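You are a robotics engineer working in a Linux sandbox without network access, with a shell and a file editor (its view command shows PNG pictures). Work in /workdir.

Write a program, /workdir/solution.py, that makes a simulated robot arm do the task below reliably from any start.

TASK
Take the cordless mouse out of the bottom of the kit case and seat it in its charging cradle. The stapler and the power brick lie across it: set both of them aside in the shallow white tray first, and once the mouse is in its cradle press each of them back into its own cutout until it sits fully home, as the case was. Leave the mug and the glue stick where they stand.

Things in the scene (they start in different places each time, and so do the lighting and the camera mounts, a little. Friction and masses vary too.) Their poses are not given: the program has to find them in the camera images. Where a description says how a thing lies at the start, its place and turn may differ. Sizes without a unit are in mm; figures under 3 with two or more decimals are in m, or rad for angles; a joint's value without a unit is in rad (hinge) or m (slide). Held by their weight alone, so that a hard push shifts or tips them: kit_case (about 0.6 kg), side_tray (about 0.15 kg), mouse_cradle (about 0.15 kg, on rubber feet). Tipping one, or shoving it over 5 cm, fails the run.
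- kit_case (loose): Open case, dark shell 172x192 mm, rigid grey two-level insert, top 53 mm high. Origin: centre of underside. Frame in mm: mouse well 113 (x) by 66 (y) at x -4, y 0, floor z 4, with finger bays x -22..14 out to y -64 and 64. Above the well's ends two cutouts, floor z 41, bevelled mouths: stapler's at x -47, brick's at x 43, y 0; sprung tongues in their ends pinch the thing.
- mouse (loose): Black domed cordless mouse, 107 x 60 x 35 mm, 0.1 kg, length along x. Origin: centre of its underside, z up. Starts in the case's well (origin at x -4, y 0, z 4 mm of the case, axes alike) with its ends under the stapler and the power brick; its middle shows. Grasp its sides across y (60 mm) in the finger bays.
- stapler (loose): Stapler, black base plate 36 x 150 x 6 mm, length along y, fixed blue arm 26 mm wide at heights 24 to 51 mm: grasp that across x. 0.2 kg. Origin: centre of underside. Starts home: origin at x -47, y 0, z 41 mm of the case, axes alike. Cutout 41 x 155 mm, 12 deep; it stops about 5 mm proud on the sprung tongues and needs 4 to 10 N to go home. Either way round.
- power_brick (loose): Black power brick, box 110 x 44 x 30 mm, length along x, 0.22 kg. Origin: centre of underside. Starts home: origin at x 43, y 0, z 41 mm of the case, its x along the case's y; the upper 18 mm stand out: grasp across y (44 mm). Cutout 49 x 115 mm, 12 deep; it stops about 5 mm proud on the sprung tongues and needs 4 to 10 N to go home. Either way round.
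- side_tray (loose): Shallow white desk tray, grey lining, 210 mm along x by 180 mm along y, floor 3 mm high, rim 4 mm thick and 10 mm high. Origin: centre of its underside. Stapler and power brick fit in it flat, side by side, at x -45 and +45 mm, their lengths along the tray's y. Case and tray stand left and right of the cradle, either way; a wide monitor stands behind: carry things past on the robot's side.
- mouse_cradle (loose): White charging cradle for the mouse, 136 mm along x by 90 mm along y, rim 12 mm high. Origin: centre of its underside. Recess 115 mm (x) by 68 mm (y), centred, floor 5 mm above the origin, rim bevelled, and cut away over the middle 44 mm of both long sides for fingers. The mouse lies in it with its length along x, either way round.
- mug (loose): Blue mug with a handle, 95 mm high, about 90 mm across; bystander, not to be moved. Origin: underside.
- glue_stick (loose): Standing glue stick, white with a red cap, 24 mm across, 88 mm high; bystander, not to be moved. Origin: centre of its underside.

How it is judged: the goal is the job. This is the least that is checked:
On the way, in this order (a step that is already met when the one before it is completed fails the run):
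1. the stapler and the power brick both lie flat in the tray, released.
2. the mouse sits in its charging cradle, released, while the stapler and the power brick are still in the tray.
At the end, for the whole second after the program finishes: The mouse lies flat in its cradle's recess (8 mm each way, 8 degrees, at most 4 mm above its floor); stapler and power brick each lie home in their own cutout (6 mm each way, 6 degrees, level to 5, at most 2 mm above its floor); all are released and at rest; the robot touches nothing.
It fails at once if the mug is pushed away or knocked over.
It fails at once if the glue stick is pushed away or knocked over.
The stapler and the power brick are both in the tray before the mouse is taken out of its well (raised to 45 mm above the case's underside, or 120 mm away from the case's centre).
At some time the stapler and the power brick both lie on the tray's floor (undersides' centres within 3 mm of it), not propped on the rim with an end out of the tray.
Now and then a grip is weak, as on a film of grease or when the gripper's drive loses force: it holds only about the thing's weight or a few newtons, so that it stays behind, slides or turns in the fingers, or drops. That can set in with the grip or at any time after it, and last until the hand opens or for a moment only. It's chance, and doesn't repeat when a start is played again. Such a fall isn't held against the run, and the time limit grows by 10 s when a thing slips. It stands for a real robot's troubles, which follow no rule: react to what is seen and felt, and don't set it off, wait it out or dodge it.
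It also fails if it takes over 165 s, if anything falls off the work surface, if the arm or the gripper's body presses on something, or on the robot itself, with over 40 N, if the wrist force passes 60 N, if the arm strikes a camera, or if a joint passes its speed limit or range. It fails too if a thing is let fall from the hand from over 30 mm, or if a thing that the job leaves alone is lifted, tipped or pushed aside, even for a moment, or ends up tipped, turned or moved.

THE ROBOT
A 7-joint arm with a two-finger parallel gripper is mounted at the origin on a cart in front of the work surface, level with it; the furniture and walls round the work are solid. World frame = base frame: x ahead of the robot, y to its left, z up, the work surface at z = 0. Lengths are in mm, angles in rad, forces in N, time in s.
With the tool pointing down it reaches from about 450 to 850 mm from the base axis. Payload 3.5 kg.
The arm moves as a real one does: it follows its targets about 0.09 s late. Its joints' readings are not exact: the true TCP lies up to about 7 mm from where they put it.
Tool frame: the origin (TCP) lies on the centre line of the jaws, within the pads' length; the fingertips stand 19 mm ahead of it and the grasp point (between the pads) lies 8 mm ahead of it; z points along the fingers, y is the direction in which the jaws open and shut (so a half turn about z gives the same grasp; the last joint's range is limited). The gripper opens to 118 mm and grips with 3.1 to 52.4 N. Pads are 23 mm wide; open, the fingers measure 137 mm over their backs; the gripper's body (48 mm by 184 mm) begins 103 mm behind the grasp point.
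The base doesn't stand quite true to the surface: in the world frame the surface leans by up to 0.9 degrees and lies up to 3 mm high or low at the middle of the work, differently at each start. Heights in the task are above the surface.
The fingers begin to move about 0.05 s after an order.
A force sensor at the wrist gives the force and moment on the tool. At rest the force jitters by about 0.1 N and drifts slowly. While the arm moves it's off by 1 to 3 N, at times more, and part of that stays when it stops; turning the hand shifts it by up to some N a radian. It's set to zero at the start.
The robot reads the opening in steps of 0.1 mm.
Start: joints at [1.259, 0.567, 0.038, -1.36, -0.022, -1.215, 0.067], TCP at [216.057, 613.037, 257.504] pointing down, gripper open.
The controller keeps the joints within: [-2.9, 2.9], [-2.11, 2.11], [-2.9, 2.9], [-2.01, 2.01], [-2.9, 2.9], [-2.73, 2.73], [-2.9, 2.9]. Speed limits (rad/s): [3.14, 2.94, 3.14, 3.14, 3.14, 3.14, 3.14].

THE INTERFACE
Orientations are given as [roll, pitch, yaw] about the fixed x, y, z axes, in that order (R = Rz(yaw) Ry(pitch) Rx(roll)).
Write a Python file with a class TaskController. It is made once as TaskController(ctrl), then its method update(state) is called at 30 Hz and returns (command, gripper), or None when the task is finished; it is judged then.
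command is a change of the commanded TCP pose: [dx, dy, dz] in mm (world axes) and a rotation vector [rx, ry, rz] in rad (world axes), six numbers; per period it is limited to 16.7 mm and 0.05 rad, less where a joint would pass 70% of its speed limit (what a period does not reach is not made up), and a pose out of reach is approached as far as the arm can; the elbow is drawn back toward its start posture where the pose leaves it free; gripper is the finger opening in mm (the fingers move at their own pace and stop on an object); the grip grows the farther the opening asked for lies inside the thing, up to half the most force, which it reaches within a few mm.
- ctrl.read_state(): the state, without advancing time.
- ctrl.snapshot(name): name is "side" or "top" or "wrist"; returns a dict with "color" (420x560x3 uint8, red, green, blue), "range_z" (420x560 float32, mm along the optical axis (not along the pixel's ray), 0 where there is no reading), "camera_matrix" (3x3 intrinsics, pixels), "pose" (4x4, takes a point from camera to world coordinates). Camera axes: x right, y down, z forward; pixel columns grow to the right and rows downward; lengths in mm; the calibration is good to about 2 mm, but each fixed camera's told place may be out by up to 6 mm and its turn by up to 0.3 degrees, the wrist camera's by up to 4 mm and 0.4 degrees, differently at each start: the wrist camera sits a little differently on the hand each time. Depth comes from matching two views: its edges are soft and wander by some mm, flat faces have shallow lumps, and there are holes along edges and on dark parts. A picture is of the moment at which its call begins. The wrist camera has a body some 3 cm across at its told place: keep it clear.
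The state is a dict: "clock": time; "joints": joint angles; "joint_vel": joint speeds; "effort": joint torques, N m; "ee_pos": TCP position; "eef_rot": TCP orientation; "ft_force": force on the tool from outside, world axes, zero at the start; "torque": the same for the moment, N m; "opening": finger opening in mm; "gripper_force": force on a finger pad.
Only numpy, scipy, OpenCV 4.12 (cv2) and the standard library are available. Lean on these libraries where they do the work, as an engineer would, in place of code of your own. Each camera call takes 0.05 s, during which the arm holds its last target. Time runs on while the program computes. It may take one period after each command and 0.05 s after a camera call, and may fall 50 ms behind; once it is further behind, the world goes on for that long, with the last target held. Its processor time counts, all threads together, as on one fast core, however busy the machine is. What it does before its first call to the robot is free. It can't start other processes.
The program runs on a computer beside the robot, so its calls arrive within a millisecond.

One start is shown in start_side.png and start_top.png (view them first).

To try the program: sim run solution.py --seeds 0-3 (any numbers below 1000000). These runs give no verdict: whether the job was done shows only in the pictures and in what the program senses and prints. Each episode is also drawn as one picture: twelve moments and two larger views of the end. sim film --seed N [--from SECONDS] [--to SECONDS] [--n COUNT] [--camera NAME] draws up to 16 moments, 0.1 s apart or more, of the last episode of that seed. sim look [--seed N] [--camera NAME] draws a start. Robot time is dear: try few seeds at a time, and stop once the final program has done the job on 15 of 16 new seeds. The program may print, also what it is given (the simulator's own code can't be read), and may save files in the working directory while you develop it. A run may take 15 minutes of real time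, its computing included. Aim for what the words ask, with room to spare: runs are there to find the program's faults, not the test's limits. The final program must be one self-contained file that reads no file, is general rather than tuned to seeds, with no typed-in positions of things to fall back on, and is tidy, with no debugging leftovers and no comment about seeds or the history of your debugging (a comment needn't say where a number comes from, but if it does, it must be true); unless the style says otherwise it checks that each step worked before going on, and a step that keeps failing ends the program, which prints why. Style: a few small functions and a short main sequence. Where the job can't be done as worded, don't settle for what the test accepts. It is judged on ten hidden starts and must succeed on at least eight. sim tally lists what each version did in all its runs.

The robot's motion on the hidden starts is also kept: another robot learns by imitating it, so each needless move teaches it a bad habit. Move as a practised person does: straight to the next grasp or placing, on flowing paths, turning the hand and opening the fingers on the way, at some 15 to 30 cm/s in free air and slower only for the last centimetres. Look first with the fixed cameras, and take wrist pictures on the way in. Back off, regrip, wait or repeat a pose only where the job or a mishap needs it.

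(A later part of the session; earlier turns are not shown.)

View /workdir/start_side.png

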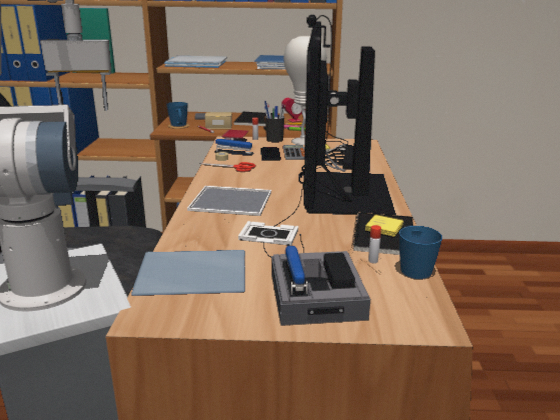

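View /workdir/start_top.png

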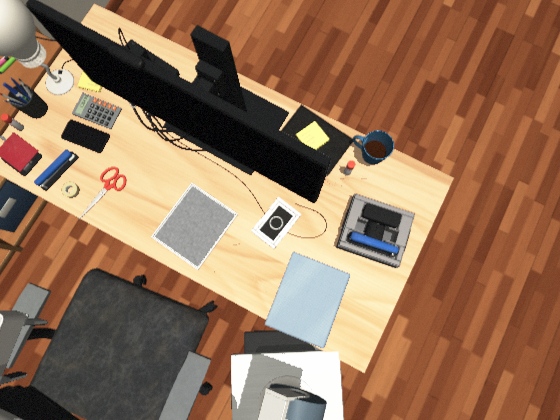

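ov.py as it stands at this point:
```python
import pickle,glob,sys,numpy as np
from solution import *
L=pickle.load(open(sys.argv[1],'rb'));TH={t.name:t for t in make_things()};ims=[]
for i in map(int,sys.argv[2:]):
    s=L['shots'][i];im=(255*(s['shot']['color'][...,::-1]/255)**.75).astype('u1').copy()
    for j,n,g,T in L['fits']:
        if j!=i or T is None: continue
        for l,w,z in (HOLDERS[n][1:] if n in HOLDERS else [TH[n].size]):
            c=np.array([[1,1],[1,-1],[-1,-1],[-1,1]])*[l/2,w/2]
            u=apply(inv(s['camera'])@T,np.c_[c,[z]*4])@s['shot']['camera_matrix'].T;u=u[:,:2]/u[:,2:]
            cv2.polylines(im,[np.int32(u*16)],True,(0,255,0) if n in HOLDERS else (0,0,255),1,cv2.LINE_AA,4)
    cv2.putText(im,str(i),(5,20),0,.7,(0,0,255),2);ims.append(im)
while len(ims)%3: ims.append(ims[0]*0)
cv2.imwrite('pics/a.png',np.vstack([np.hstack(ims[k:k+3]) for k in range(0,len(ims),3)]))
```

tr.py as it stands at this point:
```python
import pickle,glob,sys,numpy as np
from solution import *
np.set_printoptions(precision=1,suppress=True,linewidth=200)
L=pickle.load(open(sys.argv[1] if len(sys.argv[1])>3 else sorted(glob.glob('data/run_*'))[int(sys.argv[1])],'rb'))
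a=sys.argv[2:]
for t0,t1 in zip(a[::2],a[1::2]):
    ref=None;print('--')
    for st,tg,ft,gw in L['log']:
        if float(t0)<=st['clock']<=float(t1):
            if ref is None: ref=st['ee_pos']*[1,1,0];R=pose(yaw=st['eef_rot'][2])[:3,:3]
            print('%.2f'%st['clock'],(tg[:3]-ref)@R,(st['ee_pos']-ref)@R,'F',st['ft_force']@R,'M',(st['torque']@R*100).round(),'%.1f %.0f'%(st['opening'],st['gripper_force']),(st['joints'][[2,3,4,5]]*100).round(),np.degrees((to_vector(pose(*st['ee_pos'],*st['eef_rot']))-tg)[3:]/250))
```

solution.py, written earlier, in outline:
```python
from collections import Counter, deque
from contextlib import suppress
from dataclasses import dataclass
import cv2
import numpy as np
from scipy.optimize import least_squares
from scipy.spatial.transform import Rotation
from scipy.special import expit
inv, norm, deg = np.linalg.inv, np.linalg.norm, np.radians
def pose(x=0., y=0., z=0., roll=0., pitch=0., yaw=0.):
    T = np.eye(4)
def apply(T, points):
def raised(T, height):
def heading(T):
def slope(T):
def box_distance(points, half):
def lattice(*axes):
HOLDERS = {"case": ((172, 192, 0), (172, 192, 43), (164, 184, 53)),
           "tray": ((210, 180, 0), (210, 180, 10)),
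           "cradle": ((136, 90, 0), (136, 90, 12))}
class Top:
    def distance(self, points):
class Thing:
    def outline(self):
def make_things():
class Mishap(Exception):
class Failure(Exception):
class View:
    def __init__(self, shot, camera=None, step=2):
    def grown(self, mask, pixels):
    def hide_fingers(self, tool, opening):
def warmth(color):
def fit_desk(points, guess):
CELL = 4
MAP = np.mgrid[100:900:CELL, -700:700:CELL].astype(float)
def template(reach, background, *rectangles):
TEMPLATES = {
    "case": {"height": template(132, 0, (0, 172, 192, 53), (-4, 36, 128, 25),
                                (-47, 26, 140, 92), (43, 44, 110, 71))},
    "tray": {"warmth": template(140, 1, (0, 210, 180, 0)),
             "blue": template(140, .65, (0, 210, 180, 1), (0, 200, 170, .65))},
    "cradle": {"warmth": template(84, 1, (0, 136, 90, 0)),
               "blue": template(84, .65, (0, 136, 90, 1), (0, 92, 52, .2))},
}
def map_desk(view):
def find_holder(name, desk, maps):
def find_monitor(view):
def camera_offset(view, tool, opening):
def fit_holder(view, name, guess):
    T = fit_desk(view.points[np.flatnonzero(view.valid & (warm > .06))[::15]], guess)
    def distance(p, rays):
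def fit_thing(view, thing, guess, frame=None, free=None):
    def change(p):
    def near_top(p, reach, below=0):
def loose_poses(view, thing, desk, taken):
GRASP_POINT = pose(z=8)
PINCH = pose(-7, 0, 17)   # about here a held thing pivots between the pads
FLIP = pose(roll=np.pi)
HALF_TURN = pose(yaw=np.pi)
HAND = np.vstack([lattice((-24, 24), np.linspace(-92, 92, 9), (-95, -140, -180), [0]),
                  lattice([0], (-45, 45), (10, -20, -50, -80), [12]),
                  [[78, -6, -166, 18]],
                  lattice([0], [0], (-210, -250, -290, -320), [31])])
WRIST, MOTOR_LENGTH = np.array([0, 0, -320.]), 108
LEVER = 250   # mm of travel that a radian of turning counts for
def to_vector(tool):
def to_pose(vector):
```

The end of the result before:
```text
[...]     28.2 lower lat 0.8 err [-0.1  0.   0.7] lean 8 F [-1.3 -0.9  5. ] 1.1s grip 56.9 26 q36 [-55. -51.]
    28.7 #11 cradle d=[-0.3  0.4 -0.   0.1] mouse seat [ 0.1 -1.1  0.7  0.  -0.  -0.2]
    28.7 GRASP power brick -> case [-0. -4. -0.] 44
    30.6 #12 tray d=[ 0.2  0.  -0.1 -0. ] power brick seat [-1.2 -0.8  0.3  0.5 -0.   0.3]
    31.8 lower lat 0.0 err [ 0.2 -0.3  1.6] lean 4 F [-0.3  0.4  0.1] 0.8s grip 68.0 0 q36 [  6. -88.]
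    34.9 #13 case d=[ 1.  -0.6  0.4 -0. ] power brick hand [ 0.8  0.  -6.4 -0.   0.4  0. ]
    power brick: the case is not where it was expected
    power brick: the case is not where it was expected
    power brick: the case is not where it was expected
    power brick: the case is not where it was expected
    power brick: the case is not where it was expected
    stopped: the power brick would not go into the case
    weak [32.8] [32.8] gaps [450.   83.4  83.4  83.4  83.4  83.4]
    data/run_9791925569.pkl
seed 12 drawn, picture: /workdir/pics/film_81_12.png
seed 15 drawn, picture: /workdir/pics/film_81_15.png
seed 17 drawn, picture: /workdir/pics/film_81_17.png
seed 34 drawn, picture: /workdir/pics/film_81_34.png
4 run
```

```bash
cd /workdir; python3 ov.py data/run_9788002049.pkl 7 8 9; cp pics/a.png pics/b.png; python3 ov.py data/run_9791925569.pkl 6 13 14; python3 -c "
import cv2,numpy as np;cv2.imwrite('pics/a.png',np.vstack([cv2.imread('pics/b.png'),cv2.imread('pics/a.png')]))"; python3 tr.py data/run_9788002049.pkl 22.3 23.3 | cut -c1-110;  python3 tr.py data/run_9791925569.pkl 32.5 33.1 | cut -c1-110; sim film --seed 17 --from 22.3 --to 23.4 --n 12 --camera side
```

View /workdir/pics/a.png

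```text
--
22.31 [  2.6 -13.7  96.6] [ 0.   0.  99.9] F [-0.3 -1.3 -0.7] M [-8.  0.  1.] 57.5 26 [ -39. -194.   35.  -68.
22.39 [  3.5 -16.4  96.5] [  1.1 -10.7  99.6] F [-0.3 -1.9  0.3] M [-15.   3.   2.] 44.7 0 [ -39. -194.   35. 
22.43 [  4.1 -18.4  96.4] [  1.7 -12.5  99.4] F [ 0.2 -0.   0.1] M [-6.  5.  3.] 41.2 0 [ -39. -194.   35.  -6
22.46 [  4.5 -19.6  96.4] [  2.8 -14.1  99.2] F [0.9 0.3 0.9] M [-3.  1.  2.] 39.6 0 [ -38. -194.   35.  -68.]
22.49 [  4.5 -19.6  97.9] [  4.  -15.6  99. ] F [1.1 0.2 1.1] M [-5.  2.  2.] 38.8 0 [ -38. -194.   35.  -67.]
22.52 [  4.5 -19.6  97.9] [  4.9 -17.   98.8] F [ 1.4 -0.9  1. ] M [-5. -4.  2.] 38.4 0 [ -38. -194.   35.  -6
22.56 [  4.5 -19.6  97.9] [  5.1 -18.1  98.6] F [ 0.6 -0.4  0.5] M [-8.  1.  2.] 39.2 0 [ -38. -194.   35.  -6
22.59 [  4.5 -19.6  97.9] [  4.9 -18.7  98.7] F [ 0.7 -0.4  0.3] M [-6.  3.  2.] 43.3 0 [ -38. -194.   35.  -6
22.62 [  4.5 -19.6  97.9] [  4.8 -18.9  98.9] F [0.4 0.  0.4] M [-5.  3.  2.] 49.3 0 [ -38. -194.   35.  -67.]
22.66 [  4.5 -19.6  97.9] [  4.7 -18.8  99. ] F [0.5 0.1 0.3] M [-4.  3.  2.] 56.2 0 [ -38. -194.   35.  -67.]
22.69 [  4.5 -19.6  99. ] [  4.6 -18.7  99.1] F [0.6 0.1 0.4] M [-4.  2.  2.] 62.3 0 [ -38. -194.   35.  -67.]
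22.73 [  4.5 -19.6 101.2] [  4.5 -18.6  99. ] F [0.4 0.3 0.2] M [-2.  3.  2.] 65.6 0 [ -38. -194.   35.  -67.]
22.76 [  4.5 -19.6 104.5] [  4.5 -18.5  99.1] F [ 0.4  0.3 -0. ] M [-3.  4.  2.] 67.1 0 [ -38. -194.   35.  -6
22.79 [  4.5 -19.6 109. ] [  4.6 -18.5  99.5] F [ 0.3  0.6 -0.2] M [-3.  4.  1.] 68.0 0 [ -38. -194.   35.  -6
22.82 [  4.5 -19.6 113.8] [  4.8 -18.8 100.5] F [ 1.2  0.8 -0.1] M [-5. -7.  1.] 68.4 0 [ -38. -194.   35.  -6
22.86 [  4.5 -19.6 117.8] [  3.7 -18.7 102.2] F [ 0.2  0.6 -1.1] M [-2. -3.  2.] 68.6 0 [ -38. -194.   34.  -6
22.89 [  4.5 -19.6 121.2] [  1.7 -18.3 104.9] F [-0.7 -0.2 -1.2] M [-1.  7.  2.] 68.6 0 [ -38. -194.   34.  -6
22.93 [  4.5 -19.6 125.6] [  0.6 -18.2 108.8] F [-1.4  0.2 -0.7] M [-0. 10.  2.] 68.8 0 [ -38. -194.   34.  -7
22.96 [  4.5 -19.6 130.6] [  0.8 -18.5 113.4] F [-0.4 -0.1 -0.5] M [-0.  5.  2.] 68.8 0 [ -39. -194.   33.  -7
22.99 [  4.5 -19.6 135.6] [  1.6 -18.8 118.3] F [1.  0.8 0.9] M [-4.  3.  3.] 68.8 0 [ -39. -193.   33.  -71.]
23.02 [  4.5 -19.6 140.6] [  2.2 -19.1 123.2] F [0.7 0.2 0.5] M [-4.  2.  2.] 68.8 0 [ -40. -193.   32.  -73.]
23.06 [  4.5 -19.6 145.6] [  2.7 -19.2 128.2] F [0.4 1.1 0.6] M [-5.  2.  1.] 68.8 0 [ -40. -192.   32.  -74.]
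23.09 [  4.5 -19.6 150.6] [  2.8 -19.2 133.2] F [-0.6  0.6 -0.6] M [-4.  2.  1.] 68.8 0 [ -41. -192.   32.  -7
23.12 [  4.5 -19.6 155.6] [  2.9 -19.1 138.2] F [ 0.7 -0.2  0.6] M [-2.  4.  3.] 68.8 0 [ -41. -191.   31.  -7
23.16 [  4.5 -19.6 160.6] [  2.9 -19.  143.3] F [0.6 0.1 0.5] M [-1.  3.  2.] 68.8 0 [ -42. -191.   31.  -77.]
23.19 [  4.2 -19.4 164.6] [  2.9 -19.  148.3] F [ 1.1 -0.3  2.2] M [-2.  3.  2.] 68.8 0 [ -42. -190.   30.  -7
23.23 [  3.6 -19.1 167.5] [  2.9 -18.9 153.3] F [1.1 0.2 1.1] M [-2.  3.  2.] 68.8 0 [ -42. -190.   30.  -79.]
23.26 [  2.7 -18.7 169.3] [  3.  -18.9 158.2] F [ 1.1 -0.7  1.2] M [-4.  3.  3.] 68.8 0 [ -43. -189.   29.  -8
23.29 [  1.7 -18.1 170. ] [  2.9 -18.8 162.5] F [ 0.4 -0.2  0.6] M [-4.  2.  2.] 68.8 0 [ -43. -189.   29.  -8
--
32.50 [  0.5  -1.1 103.5] [ 0.   0.  85.8] F [-2.9  0.4 -2. ] M [-4.  7.  0.] 43.8 26 [   6. -130.    0.  -95.
32.53 [ -1.6  -0.9 107.7] [ 0.3 -0.3 91.5] F [-1.2  0.8 -2.9] M [-3.  7. -0.] 43.8 26 [   6. -130.    0.  -96.
32.57 [ -4.6  -0.5 111.4] [ 0.4 -0.4 96.9] F [ 0.7  1.6 -1.7] M [-4.  3.  0.] 43.8 26 [   6. -130.    0.  -96.
32.60 [ -8.5  -0.1 114.4] [ -0.1  -0.4 101.7] F [ 0.2 -0.3 -2.3] M [-3. -1. -1.] 43.8 26 [   7. -130.    0.  -
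32.63 [-13.2   0.5 116.6] [ -1.1  -0.6 106.3] F [ 0.6  1.6 -3.4] M [ 8.  8. -0.] 43.8 26 [   7. -130.    0.  -
32.67 [-18.5   1.1 117.9] [ -2.1  -1.5 111.3] F [ 1.4 -0.4 -2.4] M [-6. -3. -1.] 43.8 26 [   7. -130.    0.  -
32.70 [-24.2   1.8 118.2] [ -4.1  -2.1 115.5] F [ 2.3 -0.7 -2.5] M [-14. -14.  -1.] 43.8 26 [   7. -130.    0.
32.73 [-30.9   2.5 117.9] [ -8.2  -1.5 118.4] F [ 1.4  0.4 -1.9] M [-14.  -7.  -0.] 43.8 26 [   7. -131.    0.
32.77 [-38.5   3.4 116.9] [-13.8   0.1 120.1] F [ 0.5  0.3 -1.1] M [-4.  5.  0.] 43.8 17 [   7. -132.    0.  -
32.80 [-46.9   4.4 115.2] [-19.3   2.1 121. ] F [ 2.1  0.5 -0.8] M [ 5.  5. -1.] 43.8 15 [   7. -134.    1.  -
32.83 [-56.1   5.5 114.3] [-25.1   3.7 120.9] F [ 2.9  0.2 -2.3] M [ 3. -3. -1.] 43.7 26 [   6. -135.    1.  -
32.87 [-65.3   6.6 113.4] [-31.7   4.8 120.2] F [ 1.4  0.3 -2.1] M [-1. -5. -1.] 43.7 26 [   6. -137.    1.  -
32.90 [-74.6   7.7 112.5] [-39.5   5.8 119. ] F [-0.3 -0.8 -1.1] M [-1. -3. -1.] 43.7 26 [   6. -140.    2.  -
32.93 [-83.8   8.8 111.6] [-48.3   6.9 117.7] F [-0.6 -1.2 -3.2] M [-2.  3. -0.] 43.7 26 [   6. -142.    2.  -
32.97 [-93.    9.9 111.4] [-57.6   7.9 116.5] F [-0.2 -0.1 -1. ] M [ 0.  8. -1.] 43.7 26 [   5. -144.    2.  -
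33.00 [-102.3   11.   111.2] [-67.1   8.9 115.5] F [ 1.3  0.8 -1.2] M [-1.  9. -0.] 43.7 26 [   5. -146.    3.
33.03 [-111.6   12.1  111. ] [-76.5   9.8 114.7] F [-0.5 -0.4 -2.5] M [-2. 10. -0.] 43.7 26 [   5. -149.    3.
33.07 [-120.8   13.2  110.8] [-85.9  10.8 114.2] F [ 1.  -1.1 -2.9] M [-2. 10. -1.] 43.7 26 [   5. -151.    3.
33.10 [-130.1   14.4  110.8] [-95.2  11.8 113.9] F [ 0.8 -0.2 -1.7] M [-2. 10. -1.] 43.7 26 [   4. -153.    4.
picture: /workdir/pics/part_1_17.png
```

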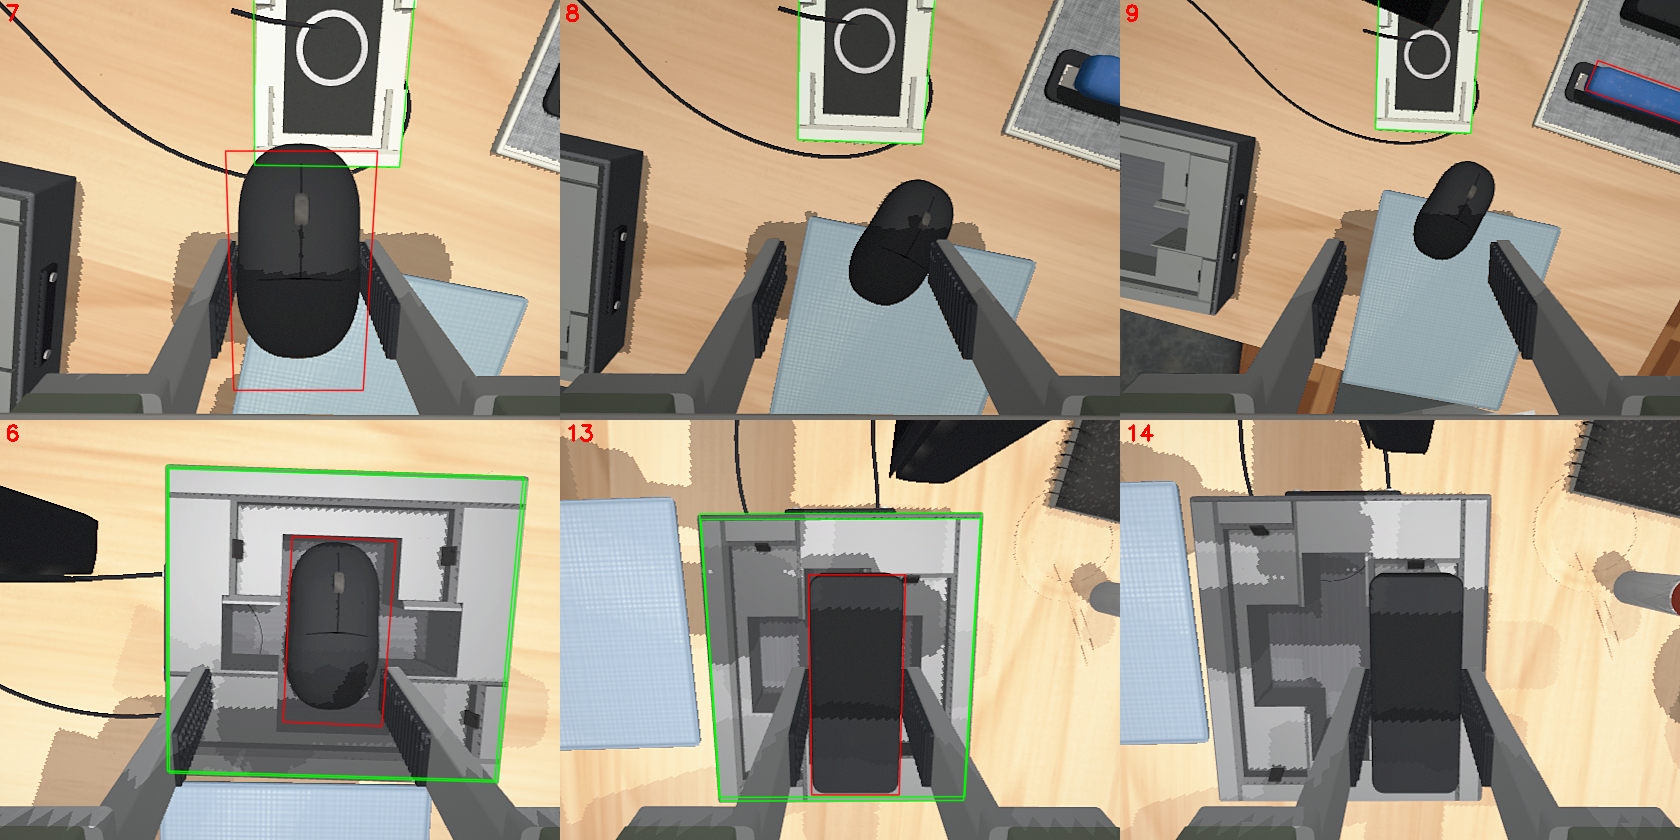

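```bash
cd /workdir; cat > t8.py <<'E'
import pickle,glob,sys,numpy as np
from solution import *
np.set_printoptions(precision=2,suppress=True,linewidth=200)
def V(L,i):
    s=L['shots'][i];v=View(s['shot'],s['camera']);v.hide_fingers(s['tool'],s['opening']);return v
def six(T): return None if T is None else np.r_[T[:3,3],np.degrees(Rotation.from_matrix(T[:3,:3]).as_euler('xyz'))]
if __name__=='__main__':
  L=pickle.load(open('data/run_9788002049.pkl','rb'));m=make_things()[2];H=L['holders'];print(six(H['desk']),six(inv(H['desk'])@H['cradle']))
  for i in (8,9):
    v=V(L,i)
    for g in loose_poses(v,m,H['desk'],[(H['case'],(88,100,52))]):
        print(i,six(inv(H['desk'])@g),[six(T if T is None else inv(H['desk'])@T) for T in (fit_thing(v,m,g),fit_thing(v,m,g@HALF_TURN))])
  L=pickle.load(open('data/run_9791925569.pkl','rb'));v=V(L,14)
  w=warmth(v.color).reshape(v.shape);cv2.imwrite('pics/a.png',cv2.resize(np.clip(w*900+50,0,255).astype('u1'),None,fx=4,fy=4,interpolation=0));print(w[100,95:108],w[100,230:240],w[30:42,200])
E
python3 t8.py
```

```text
[ 6.76 -7.93  3.5   0.55 -0.22  0.  ] [ 554.53 -100.22   -1.31   -0.13   -0.26  -14.76]
[-0.02 -0.02 -0.01 -0.01 -0.01 -0.01 -0.01 -0.02 -0.02 -0.01 -0.01 -0.02 -0.02] [0.17 0.18 0.19 0.18 0.18 0.18 0.2  0.22 0.21 0.21] [0.19 0.19 0.19 0.18 0.19 0.19 0.19 0.19 0.18 0.18 0.18 0.19]
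```

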